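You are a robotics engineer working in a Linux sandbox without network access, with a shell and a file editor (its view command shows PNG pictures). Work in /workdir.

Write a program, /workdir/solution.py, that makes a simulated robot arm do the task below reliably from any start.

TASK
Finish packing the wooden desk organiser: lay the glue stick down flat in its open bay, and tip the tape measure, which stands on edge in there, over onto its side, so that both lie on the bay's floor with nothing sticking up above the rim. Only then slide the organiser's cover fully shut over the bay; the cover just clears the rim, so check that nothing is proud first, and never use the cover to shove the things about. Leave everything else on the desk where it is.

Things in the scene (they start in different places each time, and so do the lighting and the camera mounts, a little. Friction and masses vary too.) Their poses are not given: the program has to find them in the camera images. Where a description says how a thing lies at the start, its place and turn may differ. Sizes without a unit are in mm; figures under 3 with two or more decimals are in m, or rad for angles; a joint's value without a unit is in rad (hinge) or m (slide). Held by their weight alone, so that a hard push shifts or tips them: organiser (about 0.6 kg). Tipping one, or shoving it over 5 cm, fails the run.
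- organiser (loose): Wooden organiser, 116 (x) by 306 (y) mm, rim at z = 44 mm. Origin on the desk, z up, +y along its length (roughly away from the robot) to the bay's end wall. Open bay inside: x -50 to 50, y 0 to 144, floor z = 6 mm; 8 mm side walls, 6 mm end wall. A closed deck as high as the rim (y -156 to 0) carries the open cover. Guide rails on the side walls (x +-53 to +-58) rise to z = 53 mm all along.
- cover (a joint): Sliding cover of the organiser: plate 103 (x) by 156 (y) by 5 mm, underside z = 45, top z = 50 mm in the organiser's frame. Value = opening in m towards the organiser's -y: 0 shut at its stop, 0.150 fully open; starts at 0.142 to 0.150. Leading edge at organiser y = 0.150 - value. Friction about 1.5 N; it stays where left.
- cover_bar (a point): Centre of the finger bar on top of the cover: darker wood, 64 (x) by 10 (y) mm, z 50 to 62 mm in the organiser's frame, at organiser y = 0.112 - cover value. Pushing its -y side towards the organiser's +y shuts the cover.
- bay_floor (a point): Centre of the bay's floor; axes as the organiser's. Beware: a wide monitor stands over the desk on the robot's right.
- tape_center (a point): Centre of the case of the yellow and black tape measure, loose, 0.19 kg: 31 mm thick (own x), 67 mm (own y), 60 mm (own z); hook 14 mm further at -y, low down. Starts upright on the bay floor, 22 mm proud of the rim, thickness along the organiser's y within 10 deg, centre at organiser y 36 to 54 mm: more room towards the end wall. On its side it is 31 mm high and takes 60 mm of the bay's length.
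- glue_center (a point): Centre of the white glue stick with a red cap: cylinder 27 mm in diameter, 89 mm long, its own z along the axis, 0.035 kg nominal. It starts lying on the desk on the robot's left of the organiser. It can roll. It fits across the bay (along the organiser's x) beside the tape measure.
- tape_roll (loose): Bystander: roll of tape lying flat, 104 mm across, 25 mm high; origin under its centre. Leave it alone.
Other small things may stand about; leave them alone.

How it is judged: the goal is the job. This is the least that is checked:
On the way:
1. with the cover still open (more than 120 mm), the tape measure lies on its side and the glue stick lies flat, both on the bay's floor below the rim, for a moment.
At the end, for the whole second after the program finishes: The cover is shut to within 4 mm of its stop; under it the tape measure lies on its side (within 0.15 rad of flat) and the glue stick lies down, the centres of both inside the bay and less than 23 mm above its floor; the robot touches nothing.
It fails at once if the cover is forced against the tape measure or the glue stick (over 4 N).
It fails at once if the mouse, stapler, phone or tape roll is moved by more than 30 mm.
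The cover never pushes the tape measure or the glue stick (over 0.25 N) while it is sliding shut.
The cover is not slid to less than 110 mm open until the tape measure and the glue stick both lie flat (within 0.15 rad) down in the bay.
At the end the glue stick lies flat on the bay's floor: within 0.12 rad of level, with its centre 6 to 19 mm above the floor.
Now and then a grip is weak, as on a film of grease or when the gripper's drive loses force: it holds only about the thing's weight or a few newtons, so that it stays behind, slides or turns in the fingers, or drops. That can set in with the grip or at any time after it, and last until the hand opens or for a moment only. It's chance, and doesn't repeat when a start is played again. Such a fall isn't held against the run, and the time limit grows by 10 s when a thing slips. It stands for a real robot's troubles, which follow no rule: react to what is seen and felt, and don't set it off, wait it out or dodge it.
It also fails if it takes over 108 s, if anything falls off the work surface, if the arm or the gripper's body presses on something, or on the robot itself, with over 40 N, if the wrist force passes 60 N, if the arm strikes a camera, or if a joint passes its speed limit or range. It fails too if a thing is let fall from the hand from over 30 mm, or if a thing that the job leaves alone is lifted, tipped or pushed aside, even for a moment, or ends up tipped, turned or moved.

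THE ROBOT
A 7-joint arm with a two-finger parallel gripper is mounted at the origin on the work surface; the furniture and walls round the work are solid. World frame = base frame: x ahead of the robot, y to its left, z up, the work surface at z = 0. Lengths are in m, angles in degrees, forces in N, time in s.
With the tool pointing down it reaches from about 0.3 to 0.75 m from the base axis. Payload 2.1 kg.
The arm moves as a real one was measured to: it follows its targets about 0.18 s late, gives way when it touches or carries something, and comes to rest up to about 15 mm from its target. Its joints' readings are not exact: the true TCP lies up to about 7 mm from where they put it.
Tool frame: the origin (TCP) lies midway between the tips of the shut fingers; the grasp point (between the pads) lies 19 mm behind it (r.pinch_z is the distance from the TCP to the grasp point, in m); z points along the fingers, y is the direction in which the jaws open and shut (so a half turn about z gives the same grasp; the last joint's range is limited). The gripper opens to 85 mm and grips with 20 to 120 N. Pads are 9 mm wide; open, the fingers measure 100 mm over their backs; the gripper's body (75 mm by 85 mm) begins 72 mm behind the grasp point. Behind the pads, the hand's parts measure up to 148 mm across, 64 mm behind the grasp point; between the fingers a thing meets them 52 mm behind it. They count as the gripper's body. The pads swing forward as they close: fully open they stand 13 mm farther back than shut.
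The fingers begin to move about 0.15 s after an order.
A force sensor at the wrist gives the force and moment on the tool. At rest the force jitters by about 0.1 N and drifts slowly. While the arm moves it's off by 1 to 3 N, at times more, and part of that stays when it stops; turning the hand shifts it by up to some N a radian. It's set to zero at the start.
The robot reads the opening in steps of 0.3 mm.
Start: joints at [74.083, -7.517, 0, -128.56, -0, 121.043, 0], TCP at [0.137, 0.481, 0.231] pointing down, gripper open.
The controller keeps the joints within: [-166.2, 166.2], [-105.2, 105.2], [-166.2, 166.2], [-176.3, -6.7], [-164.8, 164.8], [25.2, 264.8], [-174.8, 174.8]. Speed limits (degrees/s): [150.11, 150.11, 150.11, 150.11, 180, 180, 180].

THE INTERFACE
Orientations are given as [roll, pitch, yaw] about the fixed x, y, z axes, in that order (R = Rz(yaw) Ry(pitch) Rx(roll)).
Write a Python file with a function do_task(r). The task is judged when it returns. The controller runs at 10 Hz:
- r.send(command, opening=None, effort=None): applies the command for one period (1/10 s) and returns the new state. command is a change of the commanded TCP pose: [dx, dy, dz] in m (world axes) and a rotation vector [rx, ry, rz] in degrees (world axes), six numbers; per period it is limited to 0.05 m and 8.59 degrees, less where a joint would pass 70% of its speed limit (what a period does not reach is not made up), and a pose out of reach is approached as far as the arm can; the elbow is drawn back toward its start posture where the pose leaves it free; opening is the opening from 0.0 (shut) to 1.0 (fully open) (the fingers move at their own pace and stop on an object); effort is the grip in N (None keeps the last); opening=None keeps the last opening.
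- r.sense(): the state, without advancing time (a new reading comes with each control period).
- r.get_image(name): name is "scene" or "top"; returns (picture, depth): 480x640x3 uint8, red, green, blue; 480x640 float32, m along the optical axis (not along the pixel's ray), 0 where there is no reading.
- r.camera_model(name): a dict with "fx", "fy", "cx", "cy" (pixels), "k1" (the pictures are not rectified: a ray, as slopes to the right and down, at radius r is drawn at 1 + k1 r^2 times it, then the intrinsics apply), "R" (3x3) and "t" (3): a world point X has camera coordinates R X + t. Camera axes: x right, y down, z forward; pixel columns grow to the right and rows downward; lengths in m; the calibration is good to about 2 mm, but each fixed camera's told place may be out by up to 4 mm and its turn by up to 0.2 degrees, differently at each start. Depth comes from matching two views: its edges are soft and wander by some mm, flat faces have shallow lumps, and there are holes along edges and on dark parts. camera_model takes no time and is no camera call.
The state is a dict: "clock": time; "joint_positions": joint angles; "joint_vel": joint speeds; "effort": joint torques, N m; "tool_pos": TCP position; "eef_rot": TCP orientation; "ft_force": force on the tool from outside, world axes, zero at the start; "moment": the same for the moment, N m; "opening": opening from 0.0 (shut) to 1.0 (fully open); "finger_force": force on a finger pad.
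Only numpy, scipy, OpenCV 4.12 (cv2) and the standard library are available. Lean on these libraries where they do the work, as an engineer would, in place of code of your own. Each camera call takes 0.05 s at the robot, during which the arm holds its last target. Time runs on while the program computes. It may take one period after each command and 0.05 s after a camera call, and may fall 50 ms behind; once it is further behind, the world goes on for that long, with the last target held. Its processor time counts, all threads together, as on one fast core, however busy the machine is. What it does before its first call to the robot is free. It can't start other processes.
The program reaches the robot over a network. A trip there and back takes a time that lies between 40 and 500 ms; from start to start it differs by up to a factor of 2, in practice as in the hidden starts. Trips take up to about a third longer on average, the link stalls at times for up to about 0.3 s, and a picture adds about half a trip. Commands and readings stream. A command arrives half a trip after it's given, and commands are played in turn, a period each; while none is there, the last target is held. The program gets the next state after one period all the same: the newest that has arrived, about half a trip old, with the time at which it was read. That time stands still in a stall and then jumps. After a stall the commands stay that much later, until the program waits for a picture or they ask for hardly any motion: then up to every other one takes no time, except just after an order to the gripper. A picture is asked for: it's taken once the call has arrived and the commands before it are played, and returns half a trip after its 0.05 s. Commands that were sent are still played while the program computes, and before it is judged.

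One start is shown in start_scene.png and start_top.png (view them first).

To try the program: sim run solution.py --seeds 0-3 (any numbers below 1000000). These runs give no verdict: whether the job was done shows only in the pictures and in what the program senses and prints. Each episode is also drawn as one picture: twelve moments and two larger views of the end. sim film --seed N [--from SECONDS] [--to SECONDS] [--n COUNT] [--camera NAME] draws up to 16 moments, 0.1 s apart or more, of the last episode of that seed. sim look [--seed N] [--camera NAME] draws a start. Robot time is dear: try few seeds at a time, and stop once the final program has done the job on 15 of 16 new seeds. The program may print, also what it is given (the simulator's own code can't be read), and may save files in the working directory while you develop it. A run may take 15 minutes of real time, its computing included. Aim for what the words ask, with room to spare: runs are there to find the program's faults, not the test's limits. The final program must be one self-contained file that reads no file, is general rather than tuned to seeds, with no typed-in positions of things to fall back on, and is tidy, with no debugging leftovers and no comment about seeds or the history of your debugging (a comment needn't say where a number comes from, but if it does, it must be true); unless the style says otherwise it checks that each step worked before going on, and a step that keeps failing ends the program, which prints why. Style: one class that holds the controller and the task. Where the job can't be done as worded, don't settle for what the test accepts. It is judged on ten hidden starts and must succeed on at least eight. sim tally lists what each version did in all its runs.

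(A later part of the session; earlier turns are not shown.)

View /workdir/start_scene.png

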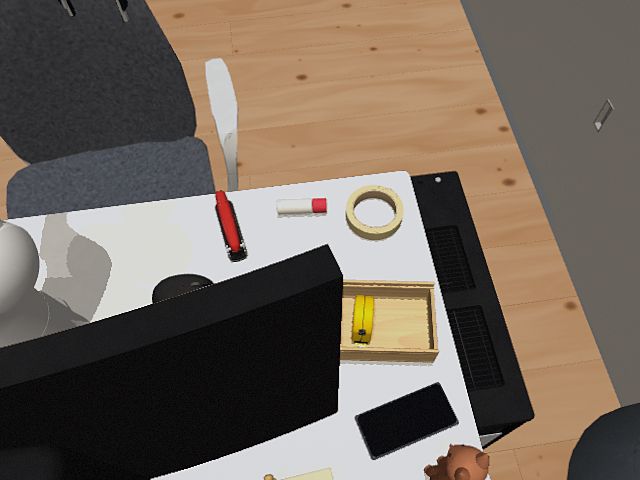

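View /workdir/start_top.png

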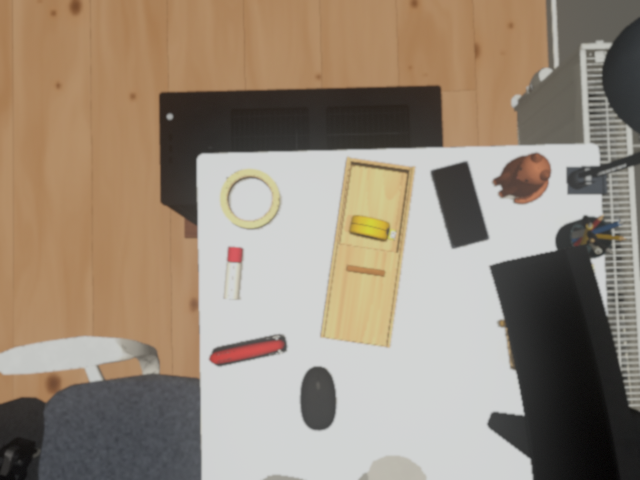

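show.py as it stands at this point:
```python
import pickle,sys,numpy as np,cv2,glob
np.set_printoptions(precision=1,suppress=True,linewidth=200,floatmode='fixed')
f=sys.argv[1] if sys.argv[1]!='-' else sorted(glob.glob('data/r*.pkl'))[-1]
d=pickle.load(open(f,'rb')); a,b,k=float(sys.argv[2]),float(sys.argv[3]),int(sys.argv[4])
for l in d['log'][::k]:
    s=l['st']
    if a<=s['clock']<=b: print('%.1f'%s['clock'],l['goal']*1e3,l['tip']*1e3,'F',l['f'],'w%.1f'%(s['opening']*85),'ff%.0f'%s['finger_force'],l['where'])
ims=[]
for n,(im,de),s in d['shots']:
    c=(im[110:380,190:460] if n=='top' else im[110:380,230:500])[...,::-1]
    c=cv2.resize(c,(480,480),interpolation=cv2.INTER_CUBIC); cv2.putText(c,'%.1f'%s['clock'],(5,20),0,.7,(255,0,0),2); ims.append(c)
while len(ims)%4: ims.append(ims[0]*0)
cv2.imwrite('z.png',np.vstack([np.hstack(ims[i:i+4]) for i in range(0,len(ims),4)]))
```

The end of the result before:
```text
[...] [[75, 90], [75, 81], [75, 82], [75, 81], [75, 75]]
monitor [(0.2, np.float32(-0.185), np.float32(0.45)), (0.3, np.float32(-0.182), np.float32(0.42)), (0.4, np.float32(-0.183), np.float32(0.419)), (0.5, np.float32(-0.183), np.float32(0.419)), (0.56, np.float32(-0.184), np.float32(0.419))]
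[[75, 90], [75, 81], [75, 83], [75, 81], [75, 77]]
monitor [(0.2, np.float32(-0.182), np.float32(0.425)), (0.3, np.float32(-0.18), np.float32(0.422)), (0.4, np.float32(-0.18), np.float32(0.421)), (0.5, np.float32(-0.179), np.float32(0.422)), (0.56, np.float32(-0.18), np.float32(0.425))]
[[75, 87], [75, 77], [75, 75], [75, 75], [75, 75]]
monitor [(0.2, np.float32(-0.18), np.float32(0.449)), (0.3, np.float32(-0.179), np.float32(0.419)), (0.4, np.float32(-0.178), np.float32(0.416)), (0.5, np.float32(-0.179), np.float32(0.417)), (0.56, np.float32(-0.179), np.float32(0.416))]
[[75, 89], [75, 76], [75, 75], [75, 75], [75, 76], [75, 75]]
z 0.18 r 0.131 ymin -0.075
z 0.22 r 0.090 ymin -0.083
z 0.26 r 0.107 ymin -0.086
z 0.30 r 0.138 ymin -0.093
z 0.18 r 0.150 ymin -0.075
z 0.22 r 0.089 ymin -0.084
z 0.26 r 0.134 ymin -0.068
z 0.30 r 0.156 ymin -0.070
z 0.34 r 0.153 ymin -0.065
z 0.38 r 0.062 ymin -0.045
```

```bash
cd /workdir; cat > drop.py <<'E'

class Dev(OrganiserPacker):
    carrying=False; drops=None
    def sight_cap(self,z,flip):
        if self.drops is None: self.drops=list(DROPS)
        self.carrying=True
        try: return super().sight_cap(z,flip)
        finally: self.carrying=False
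    def step(self,target,width=None):
        if self.carrying and self.drops and self.tip[2]>0.06 and self.local(self.goal)[0]>self.drops[0]:
            self.drops.pop(0); self.carrying=False; print('  DROP at',np.round(self.local(self.tip)*1e3)); self.reclose=3; width=0.030
        elif getattr(self,'reclose',0):
            self.reclose-=1
            if self.reclose==0: width=0
        super().step(target,width)
    def shut_cover(self): print('ready',self.ready_to_shut())
E
i=0; for D in "-0.13" "-0.08" "-0.05" "-0.02"; do (cat solution.py; echo "DROPS=[$D]"; cat drop.py tail.py) > dev$i.py; sim run dev$i.py --seeds $((11+i)); i=$((i+1)); done
```

```text
seed 11: ran (51.41 s, 0.35 s of it while the program computed)
  peaks (forces smoothed over 0.04 s; joint_speed as a share of its limit): {'wrist_N': 5.89, 'joint_speed': 0.39}
  printed:
      glue (array([-108.3,  -89.9,   11.9]), array([-0.05,  1.  ,  0.01])) tape [-3.1 40.6] 63.4 near 24 turn -9 cover 142.0
      glue (array([-107.3,  -90.4,   12.8]), array([-0.06,  1.  ,  0.02])) tape [ 3.3 89.9] 36.8 near 60 turn -13 cover 141.5
      glue (array([-107.6,  -90.4,   12.1]), array([-0.06,  1.  , -0.  ])) tape [  1.3 110.4] 36.9 near 80 turn -23 cover 141.5
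    [ 23.4 s] the tape measure lies flat, with 71 mm free beside it
      DROP at [-108.  -91.   71.]
      cap None offset [ 5.7 -2.8  3. ] t 31.3
      glue (array([-97.1, -92.2,  12.4]), array([0.02, 1.  , 0.04])) tape [  0.8 110.2] 36.6 near 80 turn -12 cover 141.5
    [ 32.5 s] the glue stick is not in place
      cap [33.   0.7 -8.5] offset [ 5.7 -2.8  3. ] t 42.1
      glue (array([ 0.4, 43.9, 18.9]), array([1.  , 0.  , 0.05])) tape [  0.9 110.7] 37.4 near 80 turn -15 cover 141.5
    [ 49.4 s] the glue stick lies in the bay
    ready True
    organiser moved [([0.1, 0.3], -0.0), ([0.1, 0.3], 0.0), ([0.1, 0.3], 0.0), ([0.1, 0.3], -0.0)]
    cover 141.5 weak [30.8, 30.9, 31.1, 31.1, 31.3]
    data/r1799226698724.pkl
seed 11 drawn, picture: /workdir/pics/film_25_11.png
1 run
seed 12: ran (46.84 s, 0.15 s of it while the program computed)
  peaks (forces smoothed over 0.04 s; joint_speed as a share of its limit): {'wrist_N': 6.0, 'joint_speed': 0.37}
  printed:
      glue (array([-118.1,  -57.7,   12. ]), array([-0.29,  0.96,  0.01])) tape [-6.8 53.3] 64.2 near 38 turn -0 cover 149.5
      glue (array([-116.8,  -58.3,   13. ]), array([-0.3 ,  0.95, -0.  ])) tape [ -2.5 100.9] 38.3 near 72 turn -9 cover 148.5
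    [ 15.4 s] the tape measure lies flat, with 70 mm free beside it
      DROP at [-101.  -45.   85.]
      cap None offset [ 2.2 -2.4  3.1] t 24.1
      glue (array([-180.5,   14.4,   13.3]), array([0.41, 0.91, 0.01])) tape [ -2.2 100.5] 37.7 near 71 turn -8 cover 148.5
    [ 25.6 s] the glue stick is not in place
      cap [32.6  0.6 -8.1] offset [ 2.2 -2.4  3.1] t 36.3
      glue (array([ 1.9, 36.4, 18. ]), array([1.  , 0.03, 0.03])) tape [ -3.1 100.1] 38.7 near 71 turn -4 cover 148.5
    [ 44.8 s] the glue stick lies in the bay
    ready True
    organiser moved [([-0.1, 0.5], 0.0), ([-0.1, 0.5], 0.0), ([-0.1, 0.5], 0.0)]
    cover 148.5 weak [23.7, 23.8, 23.8, 24.0, 24.1]
    data/r1799226794624.pkl
seed 12 drawn, picture: /workdir/pics/film_26_12.png
1 run
seed 13: ran (41.89 s, 0.17 s of it while the program computed)
  peaks (forces smoothed over 0.04 s; joint_speed as a share of its limit): {'wrist_N': 6.38, 'joint_speed': 0.38}
  printed:
      glue (array([-199.4,  -72.1,   13. ]), array([-0.1 ,  0.99,  0.02])) tape [-0.6 40.4] 63.5 near 27 turn -1 cover 145.5
      glue (array([-199. ,  -72.3,   12.9]), array([-0.11,  0.99,  0.01])) tape [ 0.6 87.3] 37.4 near 59 turn -6 cover 143.5
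      glue (array([-198.8,  -72.3,   13.4]), array([-0.12,  0.99,  0.  ])) tape [  2.5 111.5] 37.8 near 82 turn -25 cover 143.5
    [ 26.3 s] the tape measure lies flat, with 76 mm free beside it
      DROP at [-91. -17.  85.]
      cap [24.9 -0.2 62.5] offset [ 4.9 -3.2  3.1] t 37.6
      glue (array([-0.2, 32.3, 19.2]), array([0.97, 0.26, 0.03])) tape [  2.9 112.8] 38.2 near 82 turn -31 cover 143.5
    [ 39.7 s] the glue stick lies in the bay
    ready True
    organiser moved [([-0.0, 0.1], -0.0), ([0.0, 0.1], -0.0), ([-0.0, 0.1], -0.0)]
    cover 143.5 weak [36.3, 36.3, 36.5, 36.6, 36.7, 36.8, 36.9, 37.0, 37.6]
    data/r1799226872938.pkl
seed 13 drawn, picture: /workdir/pics/film_27_13.png
1 run
seed 14: ran (39.34 s, 0.26 s of it while the program computed)
  peaks (forces smoothed over 0.04 s; joint_speed as a share of its limit): {'wrist_N': 4.68, 'joint_speed': 0.37}
  printed:
      glue (array([-165.3,   20.4,   11.7]), array([0.47, 0.89, 0.  ])) tape [-0.6 44.8] 64.9 near 29 turn 5 cover 143.0
      glue (array([-165.7,   21.1,   12.1]), array([ 0.48,  0.88, -0.01])) tape [-0.4 93.2] 39.0 near 63 turn -7 cover 142.5
      glue (array([-165.6,   21.2,   12.3]), array([ 0.47,  0.88, -0.02])) tape [  0.2 108.8] 38.0 near 79 turn -9 cover 142.5
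    [ 23.9 s] the tape measure lies flat, with 72 mm free beside it
      DROP at [-70.  27.  80.]
      cap [27.4 -0.9 57.1] offset [ 3.2 -5.5  3. ] t 34.8
      glue (array([-1.5, 41.7, 17.8]), array([ 0.94, -0.34,  0.02])) tape [ -0.3 110.2] 37.7 near 81 turn 10 cover 142.5
    [ 37.3 s] the glue stick lies in the bay
    ready True
    organiser moved [([-0.1, -0.2], 0.0), ([-0.2, -0.2], 0.0), ([-0.1, -0.2], 0.0)]
    cover 142.5 weak [33.8, 33.9, 34.0, 34.1, 34.2, 34.8]
    data/r1799226946748.pkl
seed 14 drawn, picture: /workdir/pics/film_28_14.png
1 run
```

```bash
cd /workdir; cat > mis.py <<'E'

class Dev(OrganiserPacker):
    done=False
    def place_glue(self,spot):
        if self.done: return super().place_glue(spot)
        self.done=True; x,y,yaw=MIS
        self.rise(.09); self.move(self.world([x,y,.09]),yaw=self.heading+yaw); self.settle()
        self.feel_down(np.r_[self.goal[:2],0],.04,2); self.wait(.6,width=.034)
    def shut_cover(self): print('ready',self.ready_to_shut())
E
i=0; for D in "-0.02,0.045,-90" "0,0.065,-20" "0,-0.015,-90" "-0.083,0.03,0"; do (cat solution.py; echo "MIS=[$D]"; cat mis.py tail.py) > dev$i.py; sim run dev$i.py --seeds $((11+i)) > o$i.txt & i=$((i+1)); done; wait; cat o?.txt
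```

```text
seed 11: ran (39.65 s, 0.35 s of it while the program computed)
  peaks (forces smoothed over 0.04 s; joint_speed as a share of its limit): {'wrist_N': 5.11, 'joint_speed': 0.4}
  printed:
      glue (array([-108.1,  -89.9,   12.9]), array([-0.05,  1.  ,  0.02])) tape [-1.7 41.4] 62.7 near 26 turn -9 cover 142.0
      glue (array([-107.3,  -90.4,   12.7]), array([-0.06,  1.  ,  0.02])) tape [ 2.  89.8] 36.6 near 59 turn -14 cover 141.5
      glue (array([-107.4,  -90.4,   12.3]), array([-0.06,  1.  ,  0.01])) tape [  0.7 110.2] 37.9 near 79 turn -5 cover 141.5
    [ 23.2 s] the tape measure lies flat, with 71 mm free beside it
      glue (array([-2.7, 44.8, 17.9]), array([ 1.  , -0.02,  0.07])) tape [  1.5 111. ] 37.6 near 80 turn -8 cover 141.5
    [ 37.6 s] the glue stick lies in the bay
    ready True
    organiser moved [([0.1, 0.3], 0.0), ([0.1, 0.3], 0.0), ([0.1, 0.3], 0.0)]
    cover 141.5 weak []
    data/r1799227052459.pkl
seed 11 drawn, picture: /workdir/pics/film_29_11.png
1 run
seed 12: ran (52.38 s, 0.26 s of it while the program computed)
  peaks (forces smoothed over 0.04 s; joint_speed as a share of its limit): {'wrist_N': 8.76, 'joint_speed': 0.4}
  printed:
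      glue (array([-118.3,  -57.8,   13.1]), array([-0.28,  0.96,  0.02])) tape [-5.3 51.2] 63.6 near 37 turn 2 cover 149.5
      glue (array([-116.9,  -58.3,   13.3]), array([-0.3 ,  0.95, -0.01])) tape [ -2.8 101.1] 37.9 near 72 turn -7 cover 148.0
    [ 15.9 s] the tape measure lies flat, with 70 mm free beside it
      glue (array([20.2, 43.5, 32.4]), array([0.44, 0.81, 0.39])) tape [ -3.  100.2] 38.4 near 71 turn 9 cover 148.0
    [ 30.2 s] the glue stick is not in place
    [ 36.8 s] the grip feels weak: gripping again
      cap [ 30.   -1.3 -21.9] offset [ 2.5 -2.5  3.1] t 41.6
      glue (array([ 4.4, 36.3, 18.6]), array([ 1.  , -0.01,  0.03])) tape [ -2.4 101. ] 38.7 near 72 turn -13 cover 149.0
    [ 50.3 s] the glue stick lies in the bay
    ready True
    organiser moved [([-0.1, 0.5], -0.0), ([-0.1, 0.5], -0.0), ([-0.5, -0.8], -0.5)]
    cover 149.0 weak []
    data/r1799227065693.pkl
seed 12 drawn, picture: /workdir/pics/film_30_12.png
1 run
seed 13: ran (74.93 s, 0.12 s of it while the program computed)
  peaks (forces smoothed over 0.04 s; joint_speed as a share of its limit): {'wrist_N': 13.44, 'joint_speed': 0.59}
  printed:
      glue (array([-199.4,  -72.1,   13. ]), array([-0.1 ,  0.99,  0.02])) tape [-0.6 40.4] 63.5 near 27 turn -1 cover 145.5
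      glue (array([-199. ,  -72.3,   12.9]), array([-0.11,  0.99,  0.01])) tape [ 0.6 87.3] 37.4 near 59 turn -6 cover 143.5
      glue (array([-198.8,  -72.3,   13.4]), array([-0.12,  0.99,  0.  ])) tape [  2.5 111.5] 37.8 near 82 turn -25 cover 143.5
    [ 26.3 s] the tape measure lies flat, with 76 mm free beside it
      glue (array([ 6.7, -7. , 60.5]), array([1.  , 0.01, 0.09])) tape [  1.5 111.4] 38.2 near 82 turn -8 cover 137.0
    [ 42.1 s] the glue stick is not in place
      cap [-27.6   4.8  -9.2] offset [ 4.9 -3.2  3.1] t 51.8
      cap [-27.6   4.9  -9.5] offset [ 4.9 -3.2  3.1] t 58.1
    [ 62.5 s] the glue stick sits badly in the fingers: putting it back to grip it again
    [ 72.6 s] giving up: the organiser's outline does not fit the picture
    organiser moved [([-0.0, 0.1], -0.0), ([0.0, 0.1], -0.0), ([-0.0, 0.1], 0.0)]
    cover 137.0 weak []
    data/r1799227099249.pkl
seed 13 drawn, picture: /workdir/pics/film_32_13.png
1 run
seed 14: ran (69.94 s, 0.23 s of it while the program computed)
  peaks (forces smoothed over 0.04 s; joint_speed as a share of its limit): {'wrist_N': 17.85, 'joint_speed': 0.37}
  printed:
      glue (array([-165.3,   20.4,   11.7]), array([0.47, 0.89, 0.  ])) tape [-0.6 44.8] 64.9 near 29 turn 5 cover 143.0
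      glue (array([-165.2,   20.9,   11.8]), array([ 0.46,  0.89, -0.  ])) tape [-1.  92.1] 38.7 near 63 turn -2 cover 142.5
      glue (array([-165.6,   20.9,   12.2]), array([0.47, 0.88, 0.01])) tape [  1.3 109.5] 38.2 near 79 turn -14 cover 142.5
    [ 25.1 s] the tape measure lies flat, with 71 mm free beside it
      glue (array([-82.4,  26.4,  13.1]), array([0.  , 1.  , 0.04])) tape [  0.3 110.3] 38.8 near 81 turn 4 cover 142.5
    [ 40.8 s] the glue stick is not in place
      glue (array([-83.5,  26.6,  12.1]), array([0.04, 1.  , 0.02])) tape [  1.2 109.1] 37.7 near 80 turn 8 cover 142.5
    [ 48.0 s] the glue stick is not in place
      glue (array([-83.4,  26.4,  13. ]), array([ 0.04,  1.  , -0.  ])) tape [  0.2 108.8] 38.4 near 79 turn -16 cover 142.5
    [ 54.0 s] the glue stick is not in place
      glue (array([-83.2,  26.2,  12.8]), array([0.03, 1.  , 0.05])) tape [  0.5 109.5] 37.9 near 80 turn 0 cover 142.5
    [ 61.5 s] the glue stick is not in place
      glue (array([-82.8,  26.4,  11.6]), array([0.02, 1.  , 0.01])) tape [  0.8 109. ] 38.1 near 79 turn -19 cover 142.5
    [ 67.6 s] the glue stick is not in place
    [ 67.6 s] giving up: the glue stick could not be laid flat in the bay
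    organiser moved [([0.0, -0.2], 0.0), ([-0.0, -0.2], 0.0), ([0.5, -2.3], -0.6), ([0.6, -2.2], -0.5), ([0.6, -2.2], -0.6), ([0.7, -2.2], -0.6), ([0.6, -2.2], -0.6)]
    cover 142.5 weak []
    data/r1799227089893.pkl
seed 14 drawn, picture: /workdir/pics/film_31_14.png
1 run
```

```bash
cd /workdir; python3 show.py data/r1799227089893.pkl 43 47 2;  python3 show.py data/r1799227099249.pkl 43 73 4
```

View /workdir/z.png

View /workdir/pics/film_32_13.png

```text
43.1 [-98.0  22.5  78.6] [-153.3    7.1   98.8] F [0.3 0.4 0.2] w36.0 ff0 grasp_glue/travel/move
43.3 [-83.0  26.6  75.0] [-106.9   13.5   80.7] F [ 0.4 -0.8 -1.0] w36.0 ff0 lay_glue/grasp_glue/settle
43.5 [-83.0  26.6  75.0] [-84.0  19.5  73.2] F [ 0.6  0.5 -0.3] w36.0 ff0 lay_glue/grasp_glue/settle
43.7 [-83.0  26.6  75.0] [-81.3  23.1  73.1] F [-0.0  0.3 -0.3] w36.0 ff0 lay_glue/grasp_glue/settle
43.9 [-83.0  26.6  75.0] [-82.1  26.1  74.6] F [ 0.0  0.1 -0.4] w36.0 ff0 lay_glue/grasp_glue/settle
44.1 [-83.0  26.6  75.0] [-83.0  29.2  75.9] F [ 0.1 -0.1 -0.1] w36.0 ff0 lay_glue/grasp_glue/settle
44.3 [-83.0  26.6  75.0] [-84.1  29.8  76.4] F [-0.2 -0.2 -0.1] w36.0 ff0 lay_glue/grasp_glue/settle
44.5 [-83.0  26.6  75.0] [-84.5  29.5  76.4] F [-0.0 -0.1  0.0] w36.0 ff0 lay_glue/grasp_glue/settle
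44.7 [-83.0  26.6  75.0] [-84.4  29.5  76.4] F [-0.0  0.0 -0.3] w36.0 ff0 lay_glue/grasp_glue/settle
44.9 [-83.0  26.6  75.0] [-83.8  28.9  75.9] F [-0.2 -0.2 -0.1] w36.0 ff0 lay_glue/grasp_glue/settle
45.1 [-83.0  26.6  75.0] [-83.4  28.0  75.3] F [-0.4  0.0  0.1] w36.0 ff0 grasp_glue/lower/creep
45.3 [-83.0  26.6  67.4] [-83.1  27.5  74.8] F [-0.4 -0.1 -0.1] w36.0 ff0 grasp_glue/lower/creep
45.5 [-83.0  26.6  59.7] [-83.0  26.8  71.7] F [0.1 0.1 0.1] w36.0 ff0 grasp_glue/lower/creep
45.7 [-83.0  26.6  52.1] [-83.1  25.9  64.3] F [-0.0  0.4 -0.1] w36.0 ff0 grasp_glue/lower/creep
45.9 [-83.0  26.6  44.5] [-83.3  25.5  55.2] F [-0.3  0.4  0.1] w36.0 ff0 grasp_glue/lower/creep
46.1 [-83.0  26.6  36.8] [-83.4  25.9  51.6] F [-0.3 -4.4 10.5] w36.0 ff5 grasp_glue/lower/creep
46.3 [-83.4  25.6  55.3] [-83.4  25.8  51.4] F [-0.3 -4.9 13.0] w36.0 ff7 travel/rise/move
46.5 [-83.4  25.6  71.4] [-83.5  25.6  52.9] F [-0.2 -0.1 -0.3] w36.0 ff0 travel/rise/move
46.7 [-87.4  24.5  76.0] [-84.0  24.6  59.2] F [ 0.5 -0.1 -0.4] w36.0 ff0 survey/travel/move
46.9 [-115.5   17.0   82.8] [-86.8  25.4  73.0] F [ 0.6  0.3 -0.2] w36.0 ff0 survey/travel/move
43.3 [-353.7 -182.5  150.0] [-359.1 -187.7  150.4] F [-0.3  0.4 -0.0] w34.1 ff0 grasp_glue/travel/move
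43.7 [-303.2 -157.9  142.8] [-353.6 -183.2  149.3] F [-1.7 -0.4 -0.0] w47.8 ff0 grasp_glue/travel/move
44.1 [-189.4 -102.4  126.5] [-282.7 -142.6  137.9] F [0.2 1.3 1.0] w48.1 ff0 grasp_glue/travel/move
44.5 [-68.5 -43.5 109.1] [-157.2  -81.5  121.9] F [0.2 0.5 0.2] w48.1 ff0 grasp_glue/travel/move
44.9 [ 3.0 -8.7 98.9] [-44.3 -36.2 111.5] F [ 0.4 -0.9 -1.1] w48.1 ff0 grasp_glue/travel/move
45.3 [ 6.6 -6.9 98.4] [  5.3 -11.1  99.6] F [ 0.1  0.4 -0.4] w48.1 ff0 lay_glue/grasp_glue/settle
45.8 [ 6.6 -6.9 94.4] [ 5.9 -8.3 98.8] F [ 0.0  0.4 -0.1] w48.1 ff0 grasp_glue/lower/creep
46.1 [ 6.6 -6.9 78.6] [ 3.9 -8.3 92.8] F [0.1 0.7 0.1] w48.1 ff0 grasp_glue/lower/creep
46.5 [ 6.6 -6.9 62.8] [ 4.4 -7.5 75.9] F [-0.0  0.3 -0.0] w48.1 ff0 grasp_glue/lower/creep
46.9 [ 6.6 -6.9 50.9] [ 6.2 -6.9 60.7] F [ 0.0  0.2 -0.3] w48.1 ff0 grasp_glue/lower/creep
47.3 [ 6.6 -6.9 50.9] [ 7.4 -6.9 50.8] F [-0.0  0.1 -0.3] w48.1 ff0 lay_glue/grasp_glue/wait
47.7 [ 6.6 -6.9 50.9] [ 7.2 -6.7 51.1] F [0.6 0.0 1.5] w33.4 ff30 lay_glue/grasp_glue/wait
48.1 [ 6.6 -6.9 50.9] [ 7.2 -6.7 51.0] F [ 0.9 -0.5  4.0] w33.4 ff30 sight_cap/rise/move
48.5 [ 6.6 -6.9 86.9] [ 6.9 -7.1 51.3] F [ 0.6  1.4 -5.6] w33.4 ff30 sight_cap/rise/move
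48.9 [ 4.9  6.4 99.5] [  1.5 -12.2  72.6] F [-0.9  0.1 -8.4] w33.4 ff34 h/sight_cap/move
49.3 [ 0.0 44.3 99.5] [ 0.9  3.2 87.6] F [-0.4 -0.0 -8.5] w33.4 ff35 h/sight_cap/settle
49.7 [ 0.0 44.3 99.5] [-1.9 38.0 86.2] F [-0.3  1.0 -8.7] w33.4 ff34 h/sight_cap/settle
50.1 [ 0.0 44.3 99.5] [-1.7 38.9 85.4] F [-0.2  0.2 -8.4] w33.4 ff34 h/sight_cap/settle
50.5 [ 0.0 44.3 99.5] [-0.2 40.9 88.3] F [ 0.1  0.1 -8.6] w33.4 ff34 h/sight_cap/settle
50.9 [ 0.0 44.3 99.5] [ 0.3 43.8 90.5] F [-0.2  0.2 -8.7] w33.4 ff34 h/sight_cap/settle
51.8 [ 0.0 44.3 99.5] [-0.3 45.7 93.8] F [-0.3  0.1 -8.6] w33.4 ff34 h/sight_cap/wait
52.2 [ 3.2 39.6 99.5] [-0.0 45.8 93.9] F [-0.3  0.1 -8.4] w33.4 ff34 place_glue/place_glue/settle
52.6 [ 3.2 39.6 99.5] [ 4.7 41.0 94.2] F [ 0.2  0.2 -8.5] w33.4 ff34 place_glue/place_glue/settle
53.0 [ 3.2 39.6 99.5] [ 3.2 40.3 94.4] F [-0.1  0.1 -8.5] w33.4 ff34 place_glue/place_glue/settle
53.4 [ 3.2 39.6 99.5] [ 2.2 39.6 94.3] F [-0.0  0.1 -8.5] w33.4 ff34 place_glue/place_glue/settle
53.8 [ 3.2 39.6 99.5] [ 2.7 39.3 94.4] F [ 0.0  0.3 -8.5] w33.4 ff34 place_glue/place_glue/settle
54.2 [ 3.2 39.6 99.5] [ 3.6 39.3 94.4] F [-0.2  0.2 -8.5] w33.4 ff34 place_glue/feel_down/creep
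54.6 [ 3.2 39.6 87.5] [ 3.7 39.0 93.1] F [ 0.0  0.3 -8.4] w33.4 ff34 place_glue/feel_down/creep
55.0 [ 3.2 39.6 75.6] [ 3.4 37.9 81.8] F [ 0.2 -0.4 -8.5] w33.4 ff34 place_glue/feel_down/creep
55.4 [ 3.2 39.6 63.7] [ 3.2 38.5 70.7] F [ 0.2  0.1 -8.3] w33.4 ff34 place_glue/feel_down/creep
55.8 [ 3.2 39.6 51.7] [ 3.4 39.6 59.0] F [-0.1  0.1 -7.3] w33.4 ff32 place_glue/feel_down/creep
56.2 [ 3.2 39.6 39.8] [ 3.7 40.8 51.7] F [ 0.1 -1.1 -2.6] w33.4 ff32 place_glue/feel_down/creep
56.6 [ 3.7 40.4 75.5] [ 3.8 41.7 52.1] F [-0.5  0.2 -7.7] w33.4 ff31 sight_cap/rise/move
57.0 [ 2.7 41.4 99.5] [ 3.5 42.7 75.1] F [-0.2  0.0 -8.5] w33.4 ff34 h/sight_cap/move
57.4 [ 0.0 44.3 99.5] [ 1.8 44.3 95.9] F [-0.3  0.2 -8.7] w33.4 ff34 h/sight_cap/settle
58.2 [ 0.0 44.3 99.5] [ 0.2 43.6 95.3] F [-0.0  0.2 -8.5] w33.4 ff34 place_glue/place_glue/move
58.6 [ 3.1 39.5 99.5] [ 0.3 42.5 94.6] F [ 0.3 -0.2 -8.4] w33.4 ff34 place_glue/place_glue/settle
59.0 [ 3.1 39.5 99.5] [ 2.0 39.2 94.4] F [-0.1  0.2 -8.3] w33.4 ff34 place_glue/place_glue/settle
59.4 [ 3.1 39.5 99.5] [ 2.4 39.5 94.5] F [ 0.0  0.2 -8.7] w33.4 ff34 place_glue/place_glue/settle
59.8 [ 3.1 39.5 99.5] [ 3.3 39.6 94.4] F [ 0.0  0.1 -8.6] w33.4 ff34 place_glue/place_glue/settle
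60.2 [ 3.1 39.5 99.5] [ 3.6 39.6 94.4] F [-0.0  0.2 -8.6] w33.4 ff34 place_glue/place_glue/settle
60.6 [ 3.1 39.5 96.5] [ 3.6 39.5 94.4] F [-0.1  0.1 -8.4] w33.4 ff34 place_glue/feel_down/creep
61.0 [ 3.1 39.5 84.6] [ 3.8 38.6 91.0] F [-0.1  0.1 -8.4] w33.4 ff34 place_glue/feel_down/creep
61.4 [ 3.1 39.5 72.6] [ 4.0 37.9 78.4] F [-0.3  0.0 -7.9] w33.4 ff34 place_glue/feel_down/creep
61.8 [ 3.1 39.5 60.7] [ 3.9 38.7 67.0] F [ 0.3  0.2 -8.0] w33.4 ff33 place_glue/feel_down/creep
62.1 [ 3.1 39.5 48.8] [ 3.8 39.6 56.8] F [ 0.1  0.2 -7.4] w33.4 ff32 place_glue/feel_down/creep
62.6 [ 3.8 40.3 51.6] [ 3.7 40.7 51.6] F [ 0.7 -1.6 -0.6] w33.4 ff32 return_glue/rise/move
63.0 [ 3.8 40.3 97.2] [ 3.7 41.4 53.2] F [-0.2 -0.1 -8.8] w33.4 ff31 return_glue/rise/move
63.4 [  3.8  40.3 142.9] [  3.2  44.5 100.6] F [-0.1  0.9 -9.2] w33.4 ff34 place_glue/return_glue/move
63.8 [-24.6  24.6 142.9] [  1.1  43.8 143.0] F [ 0.6  0.5 -7.0] w33.4 ff34 place_glue/return_glue/move
64.2 [-88.6 -11.0 142.9] [-35.0  22.1 136.3] F [ 0.2  0.7 -8.5] w33.4 ff33 place_glue/return_glue/move
64.4 [-156.6  -48.7  142.9] [-65.6   6.2 137.0] F [-0.0 -0.0 -8.0] w33.4 ff33 place_glue/return_glue/move
65.0 [-196.8  -71.0  142.9] [-137.1  -36.4  138.3] F [ 2.1  1.7 -8.5] w33.4 ff33 place_glue/return_glue/move
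65.4 [-198.9  -72.2  142.9] [-188.7  -65.2  138.1] F [-1.3 -0.1 -8.2] w33.4 ff33 place_glue/return_glue/settle
65.8 [-198.9  -72.2  142.9] [-197.4  -71.2  138.0] F [-0.4  0.1 -8.4] w33.4 ff33 place_glue/return_glue/settle
66.2 [-198.9  -72.2  142.9] [-195.8  -70.6  137.5] F [ 0.0  0.6 -8.5] w33.4 ff33 place_glue/return_glue/settle
66.5 [-198.9  -72.2  142.9] [-195.2  -70.5  137.5] F [-0.3  0.4 -8.6] w33.4 ff33 place_glue/return_glue/settle
67.0 [-198.9  -72.2  142.9] [-196.9  -71.5  137.4] F [-0.2  0.2 -8.6] w33.4 ff33 place_glue/return_glue/settle
67.4 [-198.9  -72.2  131.0] [-198.7  -72.5  137.5] F [-0.6  0.2 -8.6] w33.4 ff33 return_glue/feel_down/creep
67.8 [-198.9  -72.2  115.1] [-199.7  -73.7  133.2] F [-0.2  0.4 -8.2] w33.4 ff33 return_glue/feel_down/creep
68.2 [-198.9  -72.2   99.2] [-200.3  -75.0  114.9] F [-0.1  0.2 -8.5] w33.4 ff33 return_glue/feel_down/creep
68.6 [-198.9  -72.2   83.3] [-200.2  -74.5   98.8] F [-0.3  0.4 -8.6] w33.4 ff33 return_glue/feel_down/creep
69.0 [-198.9  -72.2   67.4] [-199.7  -73.4   83.5] F [-0.2  0.3 -8.4] w33.4 ff33 return_glue/feel_down/creep
69.4 [-198.9  -72.2   51.6] [-198.8  -72.1   68.2] F [-0.7  0.8 -8.2] w33.4 ff33 return_glue/feel_down/creep
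69.8 [-198.9  -72.2   35.7] [-198.8  -71.5   53.0] F [-1.2 -0.3 -7.2] w33.4 ff31 return_glue/feel_down/creep
70.2 [-199.3  -72.3   49.3] [-200.7  -69.1   51.0] F [ 1.6 -2.6  4.8] w33.4 ff32 level_and_release/feel_down/creep
70.6 [-201.5  -68.8   50.9] [-202.5  -69.2   51.4] F [-0.2  0.5 -4.7] w33.4 ff31 return_glue/level_and_release/wait
71.0 [-201.5  -68.8   50.9] [-202.0  -69.3   51.5] F [ 0.2  0.0 -6.1] w34.7 ff10 return_glue/level_and_release/wait
71.4 [-201.5  -68.8   71.2] [-200.8  -67.6   51.9] F [-0.8 -0.2 -6.0] w35.0 ff7 travel/rise/move
71.7 [-225.2  -86.6   86.7] [-200.9  -64.5   59.8] F [ 0.3 -0.1 -0.9] w35.0 ff0 survey/travel/move
72.2 [-296.4 -139.7  121.8] [-214.7  -67.9   92.7] F [ 0.9  1.0 -0.6] w35.0 ff0 survey/travel/move
72.6 [-350.7 -180.3  148.5] [-277.5 -122.5  119.1] F [ 0.8 -0.2 -0.5] w35.0 ff0 survey/travel/move
```

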